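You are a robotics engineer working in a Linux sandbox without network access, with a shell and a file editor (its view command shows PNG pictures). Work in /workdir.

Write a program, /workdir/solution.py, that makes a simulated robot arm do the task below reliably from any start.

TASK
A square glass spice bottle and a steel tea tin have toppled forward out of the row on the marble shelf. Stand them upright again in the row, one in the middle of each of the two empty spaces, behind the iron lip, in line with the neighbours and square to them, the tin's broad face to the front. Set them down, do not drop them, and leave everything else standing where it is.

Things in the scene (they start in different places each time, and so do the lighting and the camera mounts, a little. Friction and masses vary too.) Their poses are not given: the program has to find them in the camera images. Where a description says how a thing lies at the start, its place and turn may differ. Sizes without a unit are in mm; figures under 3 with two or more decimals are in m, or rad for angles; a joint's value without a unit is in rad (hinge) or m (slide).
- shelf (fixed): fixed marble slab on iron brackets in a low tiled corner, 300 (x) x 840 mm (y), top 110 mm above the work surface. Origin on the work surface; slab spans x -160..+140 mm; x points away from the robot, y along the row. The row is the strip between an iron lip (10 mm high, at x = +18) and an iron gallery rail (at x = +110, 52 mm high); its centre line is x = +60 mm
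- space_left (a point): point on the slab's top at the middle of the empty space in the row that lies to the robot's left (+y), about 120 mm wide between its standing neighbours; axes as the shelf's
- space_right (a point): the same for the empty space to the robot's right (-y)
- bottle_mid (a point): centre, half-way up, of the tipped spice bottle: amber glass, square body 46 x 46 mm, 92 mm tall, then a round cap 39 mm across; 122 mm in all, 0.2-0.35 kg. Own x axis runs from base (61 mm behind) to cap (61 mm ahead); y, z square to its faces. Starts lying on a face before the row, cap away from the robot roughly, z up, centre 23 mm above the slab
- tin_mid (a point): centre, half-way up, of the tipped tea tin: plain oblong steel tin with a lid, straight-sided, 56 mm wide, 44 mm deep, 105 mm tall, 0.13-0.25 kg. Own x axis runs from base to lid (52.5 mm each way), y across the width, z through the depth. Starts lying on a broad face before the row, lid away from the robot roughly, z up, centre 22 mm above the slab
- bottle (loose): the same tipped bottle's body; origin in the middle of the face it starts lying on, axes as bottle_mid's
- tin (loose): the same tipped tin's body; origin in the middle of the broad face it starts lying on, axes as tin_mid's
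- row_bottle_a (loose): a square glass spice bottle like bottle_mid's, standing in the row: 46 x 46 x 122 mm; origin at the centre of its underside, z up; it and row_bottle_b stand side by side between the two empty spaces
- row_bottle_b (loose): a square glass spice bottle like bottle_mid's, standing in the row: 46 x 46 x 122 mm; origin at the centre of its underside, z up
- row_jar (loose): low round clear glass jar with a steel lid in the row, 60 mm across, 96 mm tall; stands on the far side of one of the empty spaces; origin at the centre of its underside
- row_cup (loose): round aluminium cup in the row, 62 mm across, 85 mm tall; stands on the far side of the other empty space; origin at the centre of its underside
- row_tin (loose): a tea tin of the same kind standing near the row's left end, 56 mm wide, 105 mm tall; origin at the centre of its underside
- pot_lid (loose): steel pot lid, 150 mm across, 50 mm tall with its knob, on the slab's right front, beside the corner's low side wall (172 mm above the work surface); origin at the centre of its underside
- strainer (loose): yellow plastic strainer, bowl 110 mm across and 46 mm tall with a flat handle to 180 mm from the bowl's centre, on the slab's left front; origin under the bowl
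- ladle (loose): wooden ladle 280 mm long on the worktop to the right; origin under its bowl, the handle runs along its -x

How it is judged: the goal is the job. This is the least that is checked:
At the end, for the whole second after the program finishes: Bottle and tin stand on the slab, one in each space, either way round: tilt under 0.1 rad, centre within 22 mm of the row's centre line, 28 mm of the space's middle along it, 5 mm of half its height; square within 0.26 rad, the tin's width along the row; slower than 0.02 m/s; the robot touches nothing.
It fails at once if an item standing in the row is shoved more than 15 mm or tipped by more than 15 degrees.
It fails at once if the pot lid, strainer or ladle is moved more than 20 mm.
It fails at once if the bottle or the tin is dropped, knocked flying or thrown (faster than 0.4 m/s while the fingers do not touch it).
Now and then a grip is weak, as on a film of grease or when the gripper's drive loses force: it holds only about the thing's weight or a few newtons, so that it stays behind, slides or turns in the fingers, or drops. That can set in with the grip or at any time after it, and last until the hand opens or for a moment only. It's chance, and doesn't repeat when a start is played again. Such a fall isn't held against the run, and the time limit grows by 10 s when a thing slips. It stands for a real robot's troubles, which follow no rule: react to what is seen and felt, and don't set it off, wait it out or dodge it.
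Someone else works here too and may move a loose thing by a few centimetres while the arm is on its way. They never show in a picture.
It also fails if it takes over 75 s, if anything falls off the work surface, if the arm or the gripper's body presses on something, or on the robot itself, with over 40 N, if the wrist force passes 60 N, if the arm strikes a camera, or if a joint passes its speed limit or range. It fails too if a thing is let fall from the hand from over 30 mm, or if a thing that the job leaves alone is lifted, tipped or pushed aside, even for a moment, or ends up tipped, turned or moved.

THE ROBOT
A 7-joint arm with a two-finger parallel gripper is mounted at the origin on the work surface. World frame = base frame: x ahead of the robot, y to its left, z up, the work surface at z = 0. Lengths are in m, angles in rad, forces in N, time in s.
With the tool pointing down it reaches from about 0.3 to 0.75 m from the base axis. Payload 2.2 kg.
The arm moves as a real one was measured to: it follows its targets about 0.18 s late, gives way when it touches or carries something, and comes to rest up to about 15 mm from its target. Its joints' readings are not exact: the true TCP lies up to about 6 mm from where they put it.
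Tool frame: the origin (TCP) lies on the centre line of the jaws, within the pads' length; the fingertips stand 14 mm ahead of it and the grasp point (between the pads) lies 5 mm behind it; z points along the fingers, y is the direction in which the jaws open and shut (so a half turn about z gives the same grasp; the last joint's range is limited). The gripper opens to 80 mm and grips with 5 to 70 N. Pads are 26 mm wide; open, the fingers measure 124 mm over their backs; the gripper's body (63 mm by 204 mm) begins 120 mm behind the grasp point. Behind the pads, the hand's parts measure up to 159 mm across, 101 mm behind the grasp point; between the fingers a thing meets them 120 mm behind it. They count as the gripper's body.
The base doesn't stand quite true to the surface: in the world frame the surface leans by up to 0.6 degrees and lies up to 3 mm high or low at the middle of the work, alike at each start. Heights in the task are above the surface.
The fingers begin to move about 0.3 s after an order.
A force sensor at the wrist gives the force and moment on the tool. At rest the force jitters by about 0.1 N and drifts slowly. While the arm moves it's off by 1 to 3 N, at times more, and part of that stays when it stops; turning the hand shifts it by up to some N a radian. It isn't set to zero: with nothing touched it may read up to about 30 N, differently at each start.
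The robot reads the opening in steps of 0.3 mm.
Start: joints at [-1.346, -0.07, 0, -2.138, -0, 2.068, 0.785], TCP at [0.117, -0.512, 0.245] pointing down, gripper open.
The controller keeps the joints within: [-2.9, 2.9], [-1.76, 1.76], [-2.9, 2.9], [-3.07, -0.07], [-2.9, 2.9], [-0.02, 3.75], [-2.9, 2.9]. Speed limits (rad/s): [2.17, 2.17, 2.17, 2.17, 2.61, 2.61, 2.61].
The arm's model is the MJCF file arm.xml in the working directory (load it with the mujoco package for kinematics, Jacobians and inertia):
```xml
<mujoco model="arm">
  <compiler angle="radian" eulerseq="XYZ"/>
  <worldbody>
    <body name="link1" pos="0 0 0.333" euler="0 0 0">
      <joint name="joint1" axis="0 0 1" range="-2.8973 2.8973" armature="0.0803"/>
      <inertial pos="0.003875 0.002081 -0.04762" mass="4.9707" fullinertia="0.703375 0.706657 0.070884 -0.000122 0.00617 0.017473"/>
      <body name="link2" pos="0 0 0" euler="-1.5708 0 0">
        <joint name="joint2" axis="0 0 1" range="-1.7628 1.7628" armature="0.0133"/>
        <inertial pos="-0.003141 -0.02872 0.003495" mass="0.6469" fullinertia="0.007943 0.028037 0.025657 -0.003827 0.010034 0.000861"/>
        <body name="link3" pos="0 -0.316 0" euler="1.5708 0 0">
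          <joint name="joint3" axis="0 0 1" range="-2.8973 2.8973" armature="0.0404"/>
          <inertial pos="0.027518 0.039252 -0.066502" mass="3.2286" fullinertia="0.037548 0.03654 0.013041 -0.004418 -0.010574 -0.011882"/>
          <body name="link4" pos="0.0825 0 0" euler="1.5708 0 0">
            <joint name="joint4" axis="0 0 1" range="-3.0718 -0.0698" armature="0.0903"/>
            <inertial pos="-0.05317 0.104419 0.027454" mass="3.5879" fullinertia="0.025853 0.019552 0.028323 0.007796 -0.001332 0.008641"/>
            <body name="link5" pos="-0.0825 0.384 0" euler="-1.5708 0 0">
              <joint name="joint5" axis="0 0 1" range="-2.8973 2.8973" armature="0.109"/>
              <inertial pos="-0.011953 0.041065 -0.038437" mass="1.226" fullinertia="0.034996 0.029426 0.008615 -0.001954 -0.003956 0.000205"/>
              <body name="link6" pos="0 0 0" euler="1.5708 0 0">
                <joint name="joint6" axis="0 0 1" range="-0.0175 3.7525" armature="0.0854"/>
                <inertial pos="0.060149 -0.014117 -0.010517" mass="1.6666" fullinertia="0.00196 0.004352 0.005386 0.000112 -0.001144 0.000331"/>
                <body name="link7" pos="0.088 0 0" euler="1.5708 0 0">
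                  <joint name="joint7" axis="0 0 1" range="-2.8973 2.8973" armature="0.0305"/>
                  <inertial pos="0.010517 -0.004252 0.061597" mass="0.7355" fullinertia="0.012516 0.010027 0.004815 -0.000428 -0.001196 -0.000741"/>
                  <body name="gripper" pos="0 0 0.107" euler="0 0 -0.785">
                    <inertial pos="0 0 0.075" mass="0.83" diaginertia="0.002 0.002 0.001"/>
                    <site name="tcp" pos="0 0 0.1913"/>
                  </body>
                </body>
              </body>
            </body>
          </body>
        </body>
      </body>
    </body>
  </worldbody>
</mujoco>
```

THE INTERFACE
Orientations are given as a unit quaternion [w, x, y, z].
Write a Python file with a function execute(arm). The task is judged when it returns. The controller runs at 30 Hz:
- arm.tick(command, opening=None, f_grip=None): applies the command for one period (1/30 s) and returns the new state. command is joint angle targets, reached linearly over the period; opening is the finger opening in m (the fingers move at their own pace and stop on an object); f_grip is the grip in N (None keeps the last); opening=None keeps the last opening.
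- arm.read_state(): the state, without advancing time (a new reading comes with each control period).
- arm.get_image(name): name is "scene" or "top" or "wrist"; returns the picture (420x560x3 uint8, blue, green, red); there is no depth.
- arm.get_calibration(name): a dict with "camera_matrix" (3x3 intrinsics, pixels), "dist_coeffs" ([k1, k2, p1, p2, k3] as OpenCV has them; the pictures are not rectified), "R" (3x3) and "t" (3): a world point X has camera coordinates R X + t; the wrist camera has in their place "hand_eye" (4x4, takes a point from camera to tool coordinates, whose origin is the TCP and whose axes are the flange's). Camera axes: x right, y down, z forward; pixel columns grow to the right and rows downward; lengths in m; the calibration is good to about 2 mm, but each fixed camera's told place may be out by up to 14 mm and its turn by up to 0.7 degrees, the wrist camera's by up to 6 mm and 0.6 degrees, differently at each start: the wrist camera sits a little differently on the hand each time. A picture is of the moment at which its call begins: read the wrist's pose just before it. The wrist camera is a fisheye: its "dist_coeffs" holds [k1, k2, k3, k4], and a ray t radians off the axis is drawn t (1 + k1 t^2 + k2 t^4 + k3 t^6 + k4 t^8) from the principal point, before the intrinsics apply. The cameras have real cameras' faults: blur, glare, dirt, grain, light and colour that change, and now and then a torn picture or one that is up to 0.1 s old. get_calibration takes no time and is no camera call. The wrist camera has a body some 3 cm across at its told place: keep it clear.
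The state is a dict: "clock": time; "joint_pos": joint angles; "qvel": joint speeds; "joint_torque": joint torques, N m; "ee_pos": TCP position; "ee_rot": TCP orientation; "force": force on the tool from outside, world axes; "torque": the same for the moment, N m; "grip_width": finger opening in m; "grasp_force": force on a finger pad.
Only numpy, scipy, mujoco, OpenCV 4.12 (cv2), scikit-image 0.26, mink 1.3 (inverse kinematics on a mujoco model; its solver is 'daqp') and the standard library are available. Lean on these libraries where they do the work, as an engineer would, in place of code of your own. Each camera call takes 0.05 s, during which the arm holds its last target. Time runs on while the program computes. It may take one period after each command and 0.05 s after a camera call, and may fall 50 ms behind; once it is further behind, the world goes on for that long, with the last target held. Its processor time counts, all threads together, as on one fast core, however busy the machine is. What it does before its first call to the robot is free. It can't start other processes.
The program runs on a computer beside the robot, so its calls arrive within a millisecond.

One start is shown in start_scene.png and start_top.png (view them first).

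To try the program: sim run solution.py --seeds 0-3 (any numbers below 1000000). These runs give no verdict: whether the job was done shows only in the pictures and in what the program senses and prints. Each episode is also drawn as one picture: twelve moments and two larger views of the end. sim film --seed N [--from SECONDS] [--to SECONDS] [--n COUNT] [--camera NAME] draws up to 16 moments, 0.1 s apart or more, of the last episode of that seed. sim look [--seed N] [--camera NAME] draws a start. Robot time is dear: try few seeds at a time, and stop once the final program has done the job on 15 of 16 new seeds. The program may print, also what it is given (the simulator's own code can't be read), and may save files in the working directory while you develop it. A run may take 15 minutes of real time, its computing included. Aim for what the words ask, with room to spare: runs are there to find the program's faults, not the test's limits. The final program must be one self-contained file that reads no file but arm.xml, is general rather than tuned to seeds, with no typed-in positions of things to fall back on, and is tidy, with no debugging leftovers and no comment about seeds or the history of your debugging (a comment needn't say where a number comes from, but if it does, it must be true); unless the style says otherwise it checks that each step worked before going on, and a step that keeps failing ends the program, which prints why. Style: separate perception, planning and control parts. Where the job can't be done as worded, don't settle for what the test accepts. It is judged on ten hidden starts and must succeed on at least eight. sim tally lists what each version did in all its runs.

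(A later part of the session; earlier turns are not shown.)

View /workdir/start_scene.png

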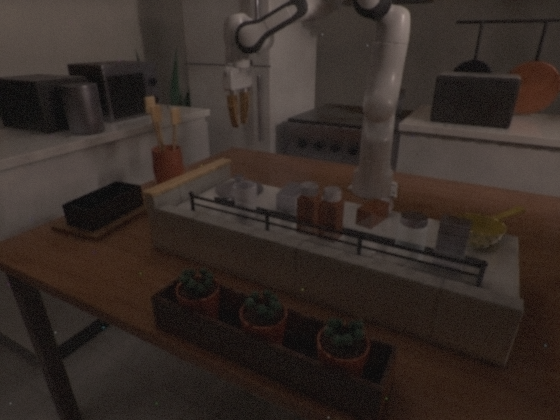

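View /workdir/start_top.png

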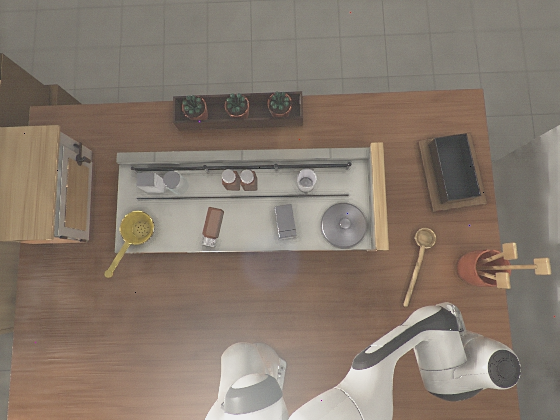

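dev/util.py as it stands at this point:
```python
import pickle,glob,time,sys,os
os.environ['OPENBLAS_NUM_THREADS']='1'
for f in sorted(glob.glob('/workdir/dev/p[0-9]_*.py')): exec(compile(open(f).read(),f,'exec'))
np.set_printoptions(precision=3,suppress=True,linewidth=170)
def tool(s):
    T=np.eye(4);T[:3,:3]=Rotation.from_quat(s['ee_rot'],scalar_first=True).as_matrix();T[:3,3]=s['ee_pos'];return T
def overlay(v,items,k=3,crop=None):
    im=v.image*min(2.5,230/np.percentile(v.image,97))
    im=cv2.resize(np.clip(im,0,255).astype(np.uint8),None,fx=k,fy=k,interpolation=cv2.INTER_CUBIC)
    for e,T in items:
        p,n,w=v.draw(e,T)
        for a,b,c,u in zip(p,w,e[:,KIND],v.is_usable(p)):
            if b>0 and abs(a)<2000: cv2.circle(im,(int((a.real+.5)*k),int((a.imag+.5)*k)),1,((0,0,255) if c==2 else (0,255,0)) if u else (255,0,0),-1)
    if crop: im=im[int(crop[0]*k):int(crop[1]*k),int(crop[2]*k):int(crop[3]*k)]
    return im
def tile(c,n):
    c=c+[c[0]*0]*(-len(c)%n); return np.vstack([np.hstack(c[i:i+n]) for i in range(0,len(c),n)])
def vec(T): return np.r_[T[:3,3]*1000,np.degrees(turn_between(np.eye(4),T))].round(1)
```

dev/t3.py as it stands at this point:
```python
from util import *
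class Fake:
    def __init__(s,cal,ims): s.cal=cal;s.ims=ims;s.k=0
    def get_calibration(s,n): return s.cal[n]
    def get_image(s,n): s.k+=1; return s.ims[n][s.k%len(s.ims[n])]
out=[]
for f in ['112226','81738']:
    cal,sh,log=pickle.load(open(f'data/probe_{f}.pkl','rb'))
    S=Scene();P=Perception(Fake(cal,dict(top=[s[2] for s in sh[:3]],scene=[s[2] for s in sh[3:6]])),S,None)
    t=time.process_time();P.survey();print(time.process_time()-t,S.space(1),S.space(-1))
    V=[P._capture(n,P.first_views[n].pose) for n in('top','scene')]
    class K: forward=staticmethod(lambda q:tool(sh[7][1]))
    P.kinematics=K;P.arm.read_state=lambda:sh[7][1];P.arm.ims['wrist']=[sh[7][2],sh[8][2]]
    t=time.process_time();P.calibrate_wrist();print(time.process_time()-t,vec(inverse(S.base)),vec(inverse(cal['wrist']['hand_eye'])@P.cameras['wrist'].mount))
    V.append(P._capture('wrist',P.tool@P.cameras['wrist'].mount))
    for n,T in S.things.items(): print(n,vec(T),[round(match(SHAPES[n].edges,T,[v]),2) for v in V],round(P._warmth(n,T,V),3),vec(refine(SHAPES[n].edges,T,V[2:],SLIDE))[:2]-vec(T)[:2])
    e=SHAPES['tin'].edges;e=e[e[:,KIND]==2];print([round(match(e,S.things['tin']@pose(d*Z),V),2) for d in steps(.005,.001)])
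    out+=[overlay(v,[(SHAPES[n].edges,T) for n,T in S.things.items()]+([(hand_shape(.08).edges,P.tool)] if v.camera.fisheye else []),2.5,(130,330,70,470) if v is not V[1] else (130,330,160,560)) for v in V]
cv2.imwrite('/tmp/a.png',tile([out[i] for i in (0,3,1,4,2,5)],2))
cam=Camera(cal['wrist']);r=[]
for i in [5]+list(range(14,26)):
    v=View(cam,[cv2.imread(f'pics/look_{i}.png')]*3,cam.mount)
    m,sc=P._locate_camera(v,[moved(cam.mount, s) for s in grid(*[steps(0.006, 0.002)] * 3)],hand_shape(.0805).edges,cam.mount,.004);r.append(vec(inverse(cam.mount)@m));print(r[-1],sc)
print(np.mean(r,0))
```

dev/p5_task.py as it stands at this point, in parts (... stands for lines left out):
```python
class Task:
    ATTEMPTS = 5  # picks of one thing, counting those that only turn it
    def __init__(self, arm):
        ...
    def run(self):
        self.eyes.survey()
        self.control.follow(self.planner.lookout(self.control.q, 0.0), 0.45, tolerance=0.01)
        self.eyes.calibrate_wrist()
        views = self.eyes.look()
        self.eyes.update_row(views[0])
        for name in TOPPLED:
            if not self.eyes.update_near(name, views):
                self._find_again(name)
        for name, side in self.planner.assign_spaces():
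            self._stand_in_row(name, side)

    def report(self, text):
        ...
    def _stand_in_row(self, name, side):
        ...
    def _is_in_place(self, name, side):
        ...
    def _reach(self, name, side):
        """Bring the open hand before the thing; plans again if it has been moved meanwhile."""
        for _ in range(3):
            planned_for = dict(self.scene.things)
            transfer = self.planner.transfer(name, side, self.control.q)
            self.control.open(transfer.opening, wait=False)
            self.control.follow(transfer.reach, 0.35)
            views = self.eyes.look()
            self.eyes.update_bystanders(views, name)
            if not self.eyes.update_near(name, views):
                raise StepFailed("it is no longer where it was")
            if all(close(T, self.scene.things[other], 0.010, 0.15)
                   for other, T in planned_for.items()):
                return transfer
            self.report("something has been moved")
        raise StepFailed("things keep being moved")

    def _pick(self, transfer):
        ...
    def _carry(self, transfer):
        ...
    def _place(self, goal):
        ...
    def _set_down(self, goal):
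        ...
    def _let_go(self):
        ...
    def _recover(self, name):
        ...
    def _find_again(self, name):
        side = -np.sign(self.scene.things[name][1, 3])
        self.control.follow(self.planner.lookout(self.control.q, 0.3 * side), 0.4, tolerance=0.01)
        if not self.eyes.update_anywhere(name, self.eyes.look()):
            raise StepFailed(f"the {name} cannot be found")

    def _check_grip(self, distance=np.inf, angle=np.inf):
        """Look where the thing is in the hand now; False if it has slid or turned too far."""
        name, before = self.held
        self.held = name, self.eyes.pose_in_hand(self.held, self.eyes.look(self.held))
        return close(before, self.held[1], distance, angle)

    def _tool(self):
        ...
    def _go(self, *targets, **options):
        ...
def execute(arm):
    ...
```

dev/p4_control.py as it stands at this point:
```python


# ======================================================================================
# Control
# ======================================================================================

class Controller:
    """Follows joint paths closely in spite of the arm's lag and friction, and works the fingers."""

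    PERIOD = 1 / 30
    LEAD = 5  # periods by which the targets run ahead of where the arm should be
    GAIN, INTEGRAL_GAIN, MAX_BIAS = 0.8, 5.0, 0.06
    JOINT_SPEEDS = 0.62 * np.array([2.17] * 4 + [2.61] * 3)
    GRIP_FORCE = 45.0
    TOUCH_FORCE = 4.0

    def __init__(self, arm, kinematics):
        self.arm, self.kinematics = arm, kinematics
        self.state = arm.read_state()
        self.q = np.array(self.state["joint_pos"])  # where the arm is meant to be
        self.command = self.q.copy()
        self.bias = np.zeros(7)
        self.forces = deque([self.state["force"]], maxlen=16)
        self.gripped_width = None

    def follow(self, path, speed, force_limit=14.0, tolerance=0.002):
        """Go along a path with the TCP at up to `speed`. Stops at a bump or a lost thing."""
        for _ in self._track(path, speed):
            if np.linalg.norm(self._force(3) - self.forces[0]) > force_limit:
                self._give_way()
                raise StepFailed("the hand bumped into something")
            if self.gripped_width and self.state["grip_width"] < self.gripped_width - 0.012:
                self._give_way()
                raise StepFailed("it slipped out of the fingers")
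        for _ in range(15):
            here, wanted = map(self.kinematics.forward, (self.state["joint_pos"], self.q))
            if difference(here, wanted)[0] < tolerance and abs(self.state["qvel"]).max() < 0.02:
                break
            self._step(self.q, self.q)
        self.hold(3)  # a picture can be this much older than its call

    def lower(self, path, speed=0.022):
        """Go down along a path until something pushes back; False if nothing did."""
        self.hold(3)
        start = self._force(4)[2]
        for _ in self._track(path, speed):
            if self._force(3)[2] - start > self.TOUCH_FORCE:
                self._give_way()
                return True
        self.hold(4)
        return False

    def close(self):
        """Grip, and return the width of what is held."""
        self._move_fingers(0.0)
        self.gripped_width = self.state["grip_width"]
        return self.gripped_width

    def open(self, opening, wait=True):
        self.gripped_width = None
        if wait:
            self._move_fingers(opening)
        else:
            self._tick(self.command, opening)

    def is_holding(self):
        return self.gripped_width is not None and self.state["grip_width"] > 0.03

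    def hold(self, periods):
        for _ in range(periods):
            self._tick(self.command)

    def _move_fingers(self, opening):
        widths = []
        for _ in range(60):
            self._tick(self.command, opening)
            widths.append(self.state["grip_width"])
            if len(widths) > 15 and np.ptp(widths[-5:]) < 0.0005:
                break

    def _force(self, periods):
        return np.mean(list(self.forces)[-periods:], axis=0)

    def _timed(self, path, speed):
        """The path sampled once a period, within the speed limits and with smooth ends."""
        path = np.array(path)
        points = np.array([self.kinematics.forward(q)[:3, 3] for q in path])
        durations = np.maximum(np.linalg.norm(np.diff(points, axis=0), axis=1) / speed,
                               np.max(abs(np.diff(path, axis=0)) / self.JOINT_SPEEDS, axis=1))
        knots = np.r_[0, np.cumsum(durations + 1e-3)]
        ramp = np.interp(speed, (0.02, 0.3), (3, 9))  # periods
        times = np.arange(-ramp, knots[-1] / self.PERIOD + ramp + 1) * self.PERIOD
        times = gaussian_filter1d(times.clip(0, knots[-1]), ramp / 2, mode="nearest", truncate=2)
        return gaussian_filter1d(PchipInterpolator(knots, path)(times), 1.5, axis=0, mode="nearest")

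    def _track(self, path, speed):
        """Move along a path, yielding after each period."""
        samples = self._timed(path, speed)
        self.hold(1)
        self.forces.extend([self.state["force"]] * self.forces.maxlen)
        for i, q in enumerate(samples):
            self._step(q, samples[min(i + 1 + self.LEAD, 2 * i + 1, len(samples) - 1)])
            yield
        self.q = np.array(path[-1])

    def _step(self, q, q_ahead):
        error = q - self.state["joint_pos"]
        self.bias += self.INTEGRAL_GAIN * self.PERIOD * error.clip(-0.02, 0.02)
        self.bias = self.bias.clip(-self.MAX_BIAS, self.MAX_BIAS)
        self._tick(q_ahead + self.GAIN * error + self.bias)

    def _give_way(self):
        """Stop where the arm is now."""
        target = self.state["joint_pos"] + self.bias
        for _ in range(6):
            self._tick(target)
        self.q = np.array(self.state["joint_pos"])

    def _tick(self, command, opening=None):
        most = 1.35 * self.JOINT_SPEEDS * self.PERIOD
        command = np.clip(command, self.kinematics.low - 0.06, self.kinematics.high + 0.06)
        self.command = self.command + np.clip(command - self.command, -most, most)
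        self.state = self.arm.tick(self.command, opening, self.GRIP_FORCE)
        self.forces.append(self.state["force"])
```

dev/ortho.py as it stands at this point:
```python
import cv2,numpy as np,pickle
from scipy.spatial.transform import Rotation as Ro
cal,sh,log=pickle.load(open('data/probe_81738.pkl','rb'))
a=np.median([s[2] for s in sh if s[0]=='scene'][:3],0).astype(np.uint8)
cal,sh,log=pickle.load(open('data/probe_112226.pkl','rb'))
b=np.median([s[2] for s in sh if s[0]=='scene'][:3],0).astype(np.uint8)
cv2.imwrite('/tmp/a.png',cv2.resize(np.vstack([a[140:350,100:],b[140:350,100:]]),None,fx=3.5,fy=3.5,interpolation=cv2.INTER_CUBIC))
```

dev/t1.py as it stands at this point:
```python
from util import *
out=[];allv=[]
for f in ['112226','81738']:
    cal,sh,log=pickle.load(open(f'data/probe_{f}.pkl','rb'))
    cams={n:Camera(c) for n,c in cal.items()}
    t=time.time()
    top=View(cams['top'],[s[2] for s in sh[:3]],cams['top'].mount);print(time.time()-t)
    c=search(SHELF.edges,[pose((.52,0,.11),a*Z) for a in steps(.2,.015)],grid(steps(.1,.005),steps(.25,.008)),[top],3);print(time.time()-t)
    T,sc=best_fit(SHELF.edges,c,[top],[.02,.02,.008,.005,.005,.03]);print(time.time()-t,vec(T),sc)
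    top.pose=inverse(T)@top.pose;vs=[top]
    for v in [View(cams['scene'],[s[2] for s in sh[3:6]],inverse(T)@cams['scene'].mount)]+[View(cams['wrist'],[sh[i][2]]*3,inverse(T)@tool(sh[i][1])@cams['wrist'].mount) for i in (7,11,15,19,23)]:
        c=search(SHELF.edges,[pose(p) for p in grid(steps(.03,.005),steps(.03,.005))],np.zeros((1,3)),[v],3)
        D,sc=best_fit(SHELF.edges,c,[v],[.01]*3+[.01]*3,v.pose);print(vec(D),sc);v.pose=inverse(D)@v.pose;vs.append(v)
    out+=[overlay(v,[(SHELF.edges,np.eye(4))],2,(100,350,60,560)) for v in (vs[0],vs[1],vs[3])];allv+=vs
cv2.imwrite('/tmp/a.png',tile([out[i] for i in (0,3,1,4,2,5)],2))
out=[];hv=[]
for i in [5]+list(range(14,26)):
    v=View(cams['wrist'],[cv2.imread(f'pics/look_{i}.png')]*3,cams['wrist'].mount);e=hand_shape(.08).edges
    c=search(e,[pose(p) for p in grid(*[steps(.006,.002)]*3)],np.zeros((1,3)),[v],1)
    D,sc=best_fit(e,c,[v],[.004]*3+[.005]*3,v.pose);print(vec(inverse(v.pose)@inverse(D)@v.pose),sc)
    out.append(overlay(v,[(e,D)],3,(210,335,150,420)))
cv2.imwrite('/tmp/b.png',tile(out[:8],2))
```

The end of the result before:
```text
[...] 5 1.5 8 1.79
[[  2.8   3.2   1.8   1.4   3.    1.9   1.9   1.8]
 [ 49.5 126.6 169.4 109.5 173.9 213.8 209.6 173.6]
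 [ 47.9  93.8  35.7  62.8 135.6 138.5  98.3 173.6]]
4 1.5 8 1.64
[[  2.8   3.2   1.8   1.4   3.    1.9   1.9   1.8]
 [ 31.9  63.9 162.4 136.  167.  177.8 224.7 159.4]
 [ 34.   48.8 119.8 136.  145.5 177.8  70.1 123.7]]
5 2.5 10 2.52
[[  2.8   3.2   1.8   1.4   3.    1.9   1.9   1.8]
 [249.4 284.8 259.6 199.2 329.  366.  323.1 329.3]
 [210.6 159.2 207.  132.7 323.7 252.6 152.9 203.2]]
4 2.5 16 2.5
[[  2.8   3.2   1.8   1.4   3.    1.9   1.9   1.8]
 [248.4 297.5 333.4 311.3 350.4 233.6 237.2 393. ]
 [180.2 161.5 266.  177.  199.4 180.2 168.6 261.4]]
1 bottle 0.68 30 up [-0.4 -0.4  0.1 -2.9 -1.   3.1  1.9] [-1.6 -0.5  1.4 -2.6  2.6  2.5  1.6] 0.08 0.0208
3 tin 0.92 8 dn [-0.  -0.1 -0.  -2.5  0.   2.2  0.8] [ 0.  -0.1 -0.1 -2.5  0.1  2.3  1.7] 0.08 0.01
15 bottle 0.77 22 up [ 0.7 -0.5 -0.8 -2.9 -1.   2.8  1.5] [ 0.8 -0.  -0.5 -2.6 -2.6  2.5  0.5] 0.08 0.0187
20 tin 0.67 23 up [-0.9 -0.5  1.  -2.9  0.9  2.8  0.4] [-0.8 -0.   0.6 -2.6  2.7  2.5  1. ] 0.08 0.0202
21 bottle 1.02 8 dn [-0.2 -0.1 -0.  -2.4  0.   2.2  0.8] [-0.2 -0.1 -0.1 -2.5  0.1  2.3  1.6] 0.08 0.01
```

```bash
cd /workdir; sed -i 's/= 0.8, 5.0, 0.06/= 0.5, 3.5, 0.06/' dev/p4_control.py
cat > dev/rec.py <<'E'


# ---- development recorder (not part of the solution) ----
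import pickle, traceback
np.set_printoptions(precision=1, suppress=True, linewidth=170)
REC = dict(ticks=[], calls=[], segs=[])
def vec(T): return np.r_[T[:3,3]*1000,np.degrees(turn_between(np.eye(4),T))].round(1)
def dvec(A,B): return np.r_[(B-A)[:3,3]*1000,np.degrees(turn_between(A,B))].round(1)
class Rec:
    def __init__(s, a): s.a = a; s.ims = []
    def read_state(s): return s.a.read_state()
    def get_calibration(s, n): return s.a.get_calibration(n)
    def get_image(s, n): im = s.a.get_image(n); s.ims.append(im); return im
    def tick(s, c, o=None, f=None):
        if 'HOOK' in globals(): o, f = HOOK(s, o, f)
        st = s.a.tick(c, o, f); REC['ticks'].append((c.copy(), st)); return st
def wrapP(name):
    f = getattr(Perception, name)
    def g(s, *a, **k):
        st = s.arm.read_state(); n = len(s.arm.ims); th = dict(s.scene.things); b = s.scene.base
        e = dict(name=name, state=st, things=th, base=b, args=[x for x in a if not isinstance(x, (list, View))], kw=k); REC['calls'].append(e)
        try: r = f(s, *a, **k)
        finally: e.update(ims=s.arm.ims[n:], after=dict(s.scene.things))
        msg = None
        if name in ('look', 'calibrate_wrist') and np.linalg.norm(dvec(b, s.scene.base)) > 3.5: msg = dvec(b, s.scene.base)[:3]
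        if name in ('update_near', 'update_anywhere'): T = s.scene.things[a[0]]; msg = f"{a[0]} {r} {vec(T)[:3]} d={dvec(th[a[0]], T)} m={[round(float(match(SHAPES[a[0]].edges,T,[v])),2) for v in a[1]]}"
        if name == 'pose_in_hand': e['r'] = r; msg = f"d={dvec(a[0][1], r)[[0,2,4]]} at {vec(s.tool@r)[:3]} low={1000*SHAPES[a[0][0]].lowest(s.tool@r):.1f} F={st['grasp_force']:.0f} m={[round(float(match(SHAPES[a[0][0]].edges,s.tool@r,[v])),2) for v in a[1]]}"
        if msg is not None: print(f"{st['clock']:5.1f}   {name} {msg}")
        return r
    setattr(Perception, name, g)
for n in ('survey','calibrate_wrist','look','update_near','update_row','update_bystanders','update_anywhere','pose_in_hand'): wrapP(n)
_t = Controller._track
def _track(s, path, speed):
    REC['segs'].append((len(REC['ticks']), path, speed)); return _t(s, path, speed)
Controller._track = _track
_exec = execute
def execute(arm):
    try: _exec(Rec(arm))
    except Exception: print(traceback.format_exc()[-1500:])
    finally:
        try: REC['cal'] = CAL
        except NameError: pass
        tag = int(abs(REC['cal']['top']['t'][0])*1e6); print('tag', tag)
        pickle.dump(REC, open(f'data/run_{tag}.pkl', 'wb'))
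_pi = Perception.__init__
def _init(s, arm, *a):
    REC['cal'] = {n: arm.get_calibration(n) for n in ('top','scene','wrist')}; _pi(s, arm, *a)
Perception.__init__ = _init
E
cat > dev/build.sh <<'E'
cd /workdir; cat dev/p[0-9]_*.py > solution.py; cat solution.py dev/rec.py > dev/dbg.py
E
sh dev/build.sh; time sim run dev/dbg.py --seeds 1-2
```

```text
seed 1: stopped at 39.82 s: the program stopped with an error, or used up its computing time (39.82 s, 1.38 s of it while the program computed)
  peaks (forces smoothed over 0.04 s; joint_speed as a share of its limit): {'wrist_N': 4.42, 'joint_speed': 0.67}
  printed:
    Traceback (most recent call last):
      File "/workdir/dev/dbg.py", line 1562, in execute
        pickle.dump(REC, open(f'data/run_{tag}.pkl', 'wb'))
        ~~~~~~~~~~~^^^^^^^^^^^^^^^^^^^^^^^^^^^^^^^^^^^^^^^^
    OSError: [Errno 27] File too large
      3.7   calibrate_wrist [-12.6  29.5   3.3]
      4.3   update_near bottle True [ -79.2 -103.3   23. ] d=[ 0.6  0.   0.  -0.  -0.   0.2] m=[0.85, 0.76, 0.26]
      4.3   update_near tin True [-92.3  25.8  22. ] d=[-0.5 -1.2  0.   0.  -0.   1.1] m=[0.8, 0.06, 0.26]
      6.6   look [-1.4 -4.3 -2.6]
      7.0   update_near tin True [-92.8  26.4  22. ] d=[-0.5  0.6  0.   0.   0.  -0.6] m=[0.78, 0.79, 0.2]
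      8.9   look [ 4.  -3.8  0. ]
      9.2   update_near tin True [-92.6  25.4  22. ] d=[ 0.2 -1.1  0.   0.  -0.  -0.9] m=[0.67, 0.73]
     11.3   look [-2.1  2.5  1.4]
     11.8   pose_in_hand d=[-3.3 -4.6  2. ] at [-103.7   27.1   57.9] low=33.8 F=45 m=[0.8, 0.57, 0.13]
     14.5   pose_in_hand d=[ 0.7 -0.6 -0.9] at [-45.3 113.2  79.1] low=25.7 F=45 m=[0.69, 0.69, 0.48]
     18.0   look [-4.9 -4.8 -7.2]
     18.5   pose_in_hand d=[-3.7  4.2 -0.4] at [ 61.8 112.1  49.1] low=-3.5 F=45 m=[0.74, 0.5, 0.14]
     21.0   look [6.  1.9 8.6]
     21.5   update_near tin True [ 62.6 116.9  52.5] d=[0.8 4.8 0.  0.  0.  2.7] m=[0.32, 0.71, 0.47]
     21.5 s: the tin stands in the left space
     24.6   update_near bottle True [ -78.8 -102.7   23. ] d=[ 0.4  0.6  0.  -0.   0.  -0.9] m=[0.66, 0.75, 0.26]
     26.4   look [ 4.2 -2.7 -8.4]
     26.7   update_near bottle True [ -75.6 -103.5   23. ] d=[ 3.3 -0.9  0.   0.  -0.   0.4] m=[0.46, 0.77]
     28.7   look [-5.5  1.5  5.4]
     29.2   pose_in_hand d=[-0.7 -0.9  1.3] at [ -86.6 -101.1   62.6] low=38.2 F=45 m=[0.68, 0.67, 0.13]
     31.9   look [ 1.9  3.3 -9.9]
     32.3   pose_in_hand d=[-0.7  2.3  1.5] at [ -41.1 -114.5   69.1] low=6.6 F=45 m=[0.62, 0.53, 0.2]
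     36.2   look [-7.1 -3.8 -0.7]
     36.7   pose_in_hand d=[ 0.4 -0.8 -1.9] at [  53.9 -124.2   53.3] low=-8.4 F=45 m=[0.67, 0.58, 0.02]
     39.4   look [8.5 6.  4.7]
     39.8   update_near bottle True [  55.5 -122.    61. ] d=[ 1.7  2.2  0.   0.   0.  -1.4] m=[0.3, 0.66, 0.31]
     39.8 s: the bottle stands in the right space
    tag 81738
seed 2: stopped at 39.56 s: the program stopped with an error, or used up its computing time (39.56 s, 1.59 s of it while the program computed)
  peaks (forces smoothed over 0.04 s; joint_speed as a share of its limit): {'wrist_N': 4.91, 'joint_speed': 0.78}
  printed:
    Traceback (most recent call last):
      File "/workdir/dev/dbg.py", line 1562, in execute
        pickle.dump(REC, open(f'data/run_{tag}.pkl', 'wb'))
        ~~~~~~~~~~~^^^^^^^^^^^^^^^^^^^^^^^^^^^^^^^^^^^^^^^^
    OSError: [Errno 27] File too large
      3.5   calibrate_wrist [12.1  7.8  2.2]
      4.2   update_near bottle True [ -81.5 -130.8   23. ] d=[ 0.1 -0.2  0.   0.  -0.   0.1] m=[0.82, 0.8, 0.44]
      4.2   update_near tin True [-80.8  64.2  22. ] d=[ 0.7 -0.6  0.   0.  -0.  -0.4] m=[0.55, 0.0, 0.5]
      6.6   look [-3.4  0.7 -2.1]
      7.0   update_near tin True [-78.8  68.2  22. ] d=[ 2.   3.9  0.   0.   0.  -0.7] m=[0.61, 0.59, 0.39]
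      9.0   look [ 2.1 -9.2  3.4]
      9.3   update_near tin True [-78.8  66.6  22. ] d=[-0.  -1.5  0.  -0.  -0.   1.8] m=[0.2, 0.63]
     11.4   look [-2.3  5.4 -0. ]
     11.8   pose_in_hand d=[-0.7 -4.  -0.6] at [-85.   74.1  58.4] low=36.0 F=44 m=[0.52, 0.78, 0.35]
     14.4   look [ 5.  -2.7 -0.3]
     14.8   pose_in_hand d=[ 0.6 -1.7  0.2] at [-46.6 115.1  79.1] low=25.4 F=44 m=[0.57, 0.29, 0.37]
     18.6   look [ 1.8  3.3 -0.2]
     19.1   pose_in_hand d=[ 1.2  0.5 -1.7] at [ 64.5 124.   52.1] low=-1.5 F=44 m=[0.65, 0.36, 0.27]
     21.6   look [-1.6 -3.3  0.3]
     22.0   update_near tin True [ 64.7 122.9  52.5] d=[ 0.2 -1.1  0.   0.   0.   1. ] m=[0.44, 0.49, 0.44]
     22.0 s: the tin stands in the left space
     24.8   look [-4.5 -0.5 -7.2]
     25.3   update_near bottle True [ -81.8 -131.5   23. ] d=[-0.4 -0.7  0.  -0.   0.   1.1] m=[0.56, 0.8, 0.35]
     27.2   look [-4.   1.6  8.3]
     27.5   update_near bottle True [ -81.  -132.4   23. ] d=[ 0.8 -0.9  0.  -0.   0.   2. ] m=[0.24, 0.74]
     29.6   look [ 4.9 -0.4 -7.6]
     30.1   pose_in_hand d=[ 1.9 -0.9  0.8] at [ -80.3 -130.7   47.5] low=22.7 F=45 m=[0.53, 0.83, 0.62]
     32.3   look [ 4.4 -3.1  5.2]
     32.8   pose_in_hand d=[-0.4  0.1  0. ] at [ -42.8 -122.6   81.7] low=19.8 F=45 m=[0.49, 0.58, 0.06]
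     36.0   look [-0.4  6.6 -9.2]
     36.4   pose_in_hand d=[ 0.2 -0.1  0.6] at [  63.3 -113.    59.2] low=-2.4 F=45 m=[0.57, 0.43, 0.23]
     39.1   look [-0.7 -5.3  7.3]
     39.5   update_near bottle True [  64.8 -117.2   61. ] d=[ 1.5 -4.2  0.   0.   0.   1.6] m=[0.6, 0.72, 0.42]
     39.6 s: the bottle stands in the right space
    tag 124134
seed 1 drawn, picture: /workdir/pics/film_4_1.png
seed 2 drawn, picture: /workdir/pics/film_4_2.png
2 run

real	1m50.092s
user	0m0.059s
sys	0m0.004s
```

View /workdir/pics/film_4_1.png

```bash
cd /workdir; ls -la data/*.pkl; df -h . | tail -1; cat > dev/salv.py <<'E'
import pickle,sys
for t in('81738','124134'):
    u=pickle._Unpickler(open(f'data/run_{t}.pkl','rb'))
    try: u.load()
    except Exception as e: print(repr(e))
    st=u.metastack; ticks=st[1][1]; calls=[c for c in st[2] if isinstance(c,dict) and 'name' in c]
    print(len(ticks),len(calls),[c['name'] for c in calls].count('look'))
    pickle.dump(dict(ticks=ticks,calls=calls),open(f'data/salv_{t}.pkl','wb'))
E
python3 dev/salv.py
```

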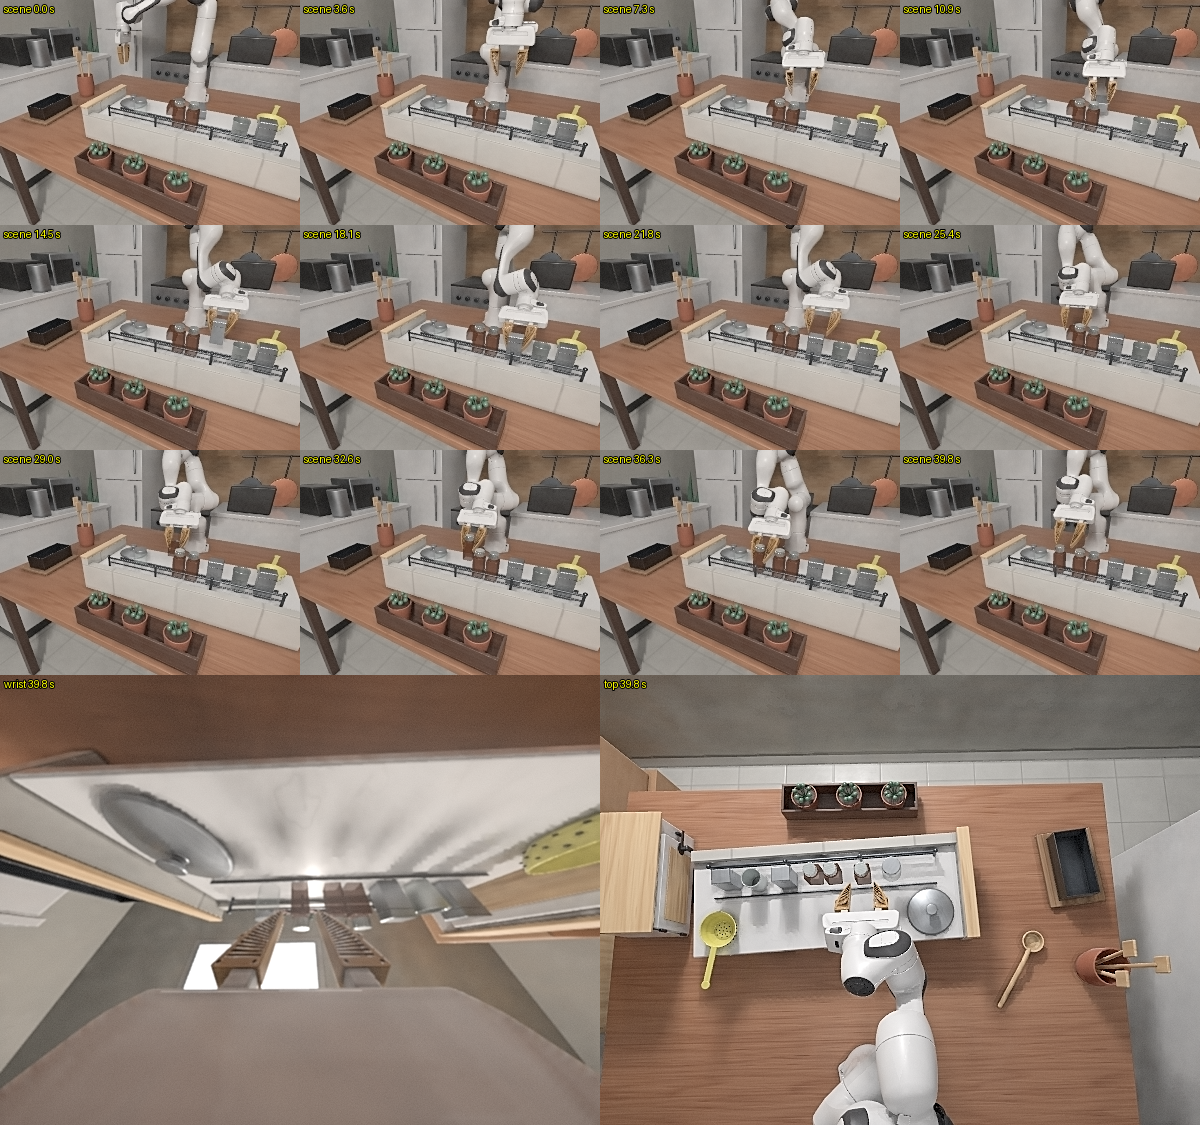

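```text
-rw-r--r-- 1 agent agent 19303097 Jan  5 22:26 data/probe_112226.pkl
-rw-r--r-- 1 agent agent 19303097 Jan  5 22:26 data/probe_81738.pkl
-rw-r--r-- 1 agent agent 67108864 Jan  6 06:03 data/run_124134.pkl
-rw-r--r-- 1 agent agent 67108864 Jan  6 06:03 data/run_81738.pkl
-rw-r--r-- 1 agent agent    39167 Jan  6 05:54 data/scenes.pkl
/dev/vda        252G  2.6G   79G   4% /
EOFError()
973 26 10
EOFError()
959 26 10
```

```bash
cd /workdir; rm data/run_*.pkl; python3 - <<'E'
s=open('dev/rec.py').read()
s=s.replace("        pickle.dump(REC","""        for e in REC['calls']:
            i = e['ims']; e['ims'] = [cv2.imencode('.png', cv2.max(cv2.min(a, b), cv2.min(cv2.max(a, b), c)), [cv2.IMWRITE_PNG_STRATEGY, cv2.IMWRITE_PNG_STRATEGY_HUFFMAN_ONLY])[1] for a, b, c in zip(i[::3], i[1::3], i[2::3])]
        pickle.dump(REC""")
open('dev/rec.py','w').write(s)
E
cat > dev/t7.py <<'E'
from util import *
K=Kinematics();out=[]
cal=pickle.load(open('data/probe_81738.pkl','rb'))[0]
class Fake:
    def get_calibration(s,n): return cal[n]
    def get_image(s,n): return s.ims.pop(0)
    def read_state(s): return s.st
for t in('81738','124134'):
    R=pickle.load(open(f'data/salv_{t}.pkl','rb'));a=Fake();S=Scene();P=Perception(a,S,K);k=0
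    for c in R['calls']:
        if c['name'] not in('look','calibrate_wrist'): continue
        a.ims=list(c['ims']);a.st=c['state'];S.things=dict(c['things']);S.base=c['base']
        if c['name']!='look': P.calibrate_wrist();print(vec(inverse(cal['wrist']['hand_eye'])@P.cameras['wrist'].mount));continue
        v=P.look(*c['args'],cameras=[])[0];told=S.base@K.forward(a.st['joint_pos'])
        print(round(a.st['clock'],1),vec(S.base)[:3],np.degrees(turn_between(told,P.tool)).round(1),round(match(SHELF.edges,pose(),[v]),2),a.st['joint_pos'].round(2),abs(a.st['qvel']).max().round(3))
        k+=1
        if k in((2,3,5,6,7,9) if t=='81738' else (2,3,5,6,8,9)): out.append(overlay(v,[(SHELF.edges,pose())]+[(SHAPES[n].edges,T) for n,T in S.things.items() if n not in TOPPLED]+[(hand_shape(a.st['grip_width']).edges,P.tool)],2,(90,330,50,520)))
cv2.imwrite('/tmp/a.png',tile(out[:6],2));cv2.imwrite('/tmp/b.png',tile(out[6:],2))
E
python3 dev/t7.py
```

View /tmp/a.png

View /tmp/b.png

```text
[ 5.7 -1.4  1.2 -0.1 -0.   0.1]
3.8 [-542.8  -85.7 -105.8] [ 1.5  0.4 -0.7] 0.82 [ 0.31 -0.4   0.02 -2.33  0.01  1.92  1.06] 0.001
6.6 [-544.1  -90.  -108.4] [ 1.4  0.5 -1.2] 0.72 [ 0.83 -0.84 -0.75 -2.98 -1.07  2.64  1.5 ] 0.053
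8.9 [-540.1  -93.8 -108.4] [ 0.6 -0.7 -0.9] 0.39 [ 0.85 -0.27 -0.79 -2.81 -1.35  3.07  1.85] 0.001
11.3 [-542.2  -91.3 -107. ] [ 1.3  0.2 -1.5] 0.68 [ 0.89 -0.52 -0.79 -2.87 -1.16  2.86  1.66] 0.03
14.1 [-542.2  -91.3 -107. ] [0. 0. 0.] 0.17 [ 1.   -0.22 -0.44 -2.71 -2.19  2.52  0.09] 0.036
18.0 [-547.1  -96.1 -114.2] [-0.1  0.8 -0.4] 0.35 [ 0.97  0.14 -0.5  -2.38 -2.4   2.65  0.37] 0.001
21.0 [-541.1  -94.2 -105.6] [ 0.6  0.8 -0.1] 0.27 [ 1.01 -0.17 -0.48 -2.63 -2.23  2.55  0.13] 0.005
24.1 [-540.6  -90.9 -105.5] [ 1.5 -0.3 -1.4] 0.65 [ 0.4  -0.6  -0.9  -2.88 -2.31  3.22  2.34] 0.01
26.4 [-536.3  -93.6 -113.9] [ 0.8 -0.5 -0.3] 0.48 [ 1.09 -0.65 -1.46 -2.74 -2.5   2.93  2.49] 0.024
28.7 [-541.9  -92.1 -108.5] [ 1.5 -0.4 -1.4] 0.65 [ 0.8  -0.56 -1.15 -2.76 -2.32  3.07  2.41] 0.013
[-0.3 -3.7 -1.5  0.  -0.1 -0.1]
3.7 [-566.2  -47.5 -107.7] [ 2.   0.1 -0.6] 0.78 [ 0.07 -0.29  0.   -2.23 -0.    1.93  0.91] 0.002
6.6 [-569.6  -46.7 -109.9] [ 0.2 -0.2 -2.4] 0.52 [ 0.89 -0.38 -0.25 -2.83 -1.47  2.25 -0.1 ] 0.017
9.0 [-567.6  -56.1 -106.4] [ 0.   0.6 -0.6] 0.35 [ 0.8  -0.09 -0.35 -2.68 -1.69  2.4   0.08] 0.002
11.4 [-569.8  -50.5 -106.5] [ 0.   0.1 -1.9] 0.47 [ 0.81 -0.19 -0.33 -2.7  -1.6   2.36 -0.04] 0.013
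14.4 [-564.8  -53.2 -106.7] [ 1.5  0.2 -1.1] 0.6 [ 0.43 -0.18 -0.23 -2.61 -1.26  2.95  2.23] 0.011
18.6 [-563.   -49.8 -107. ] [ 1.3 -0.2 -1.2] 0.61 [ 0.43  0.17 -0.29 -2.3  -1.23  3.06  2.19] 0.002
21.6 [-564.7  -53.3 -106.7] [ 1.5  0.1 -1.1] 0.67 [ 0.45 -0.11 -0.25 -2.48 -1.    2.94  1.96] 0.003
24.8 [-569.1  -53.8 -113.9] [ 1.3  1.  -0.8] 0.44 [ 1.03 -0.59 -0.81 -2.88 -1.66  2.   -0.13] 0.014
27.2 [-573.1  -52.2 -105.6] [ 0.1  0.4 -1.6] 0.35 [ 1.09 -0.31 -1.08 -2.74 -1.88  2.27  0.01] 0.001
29.6 [-568.2  -52.6 -113.2] [ 0.9  0.4 -1. ] 0.34 [ 1.03 -0.42 -1.01 -2.76 -1.83  2.2  -0.1 ] 0.022
```

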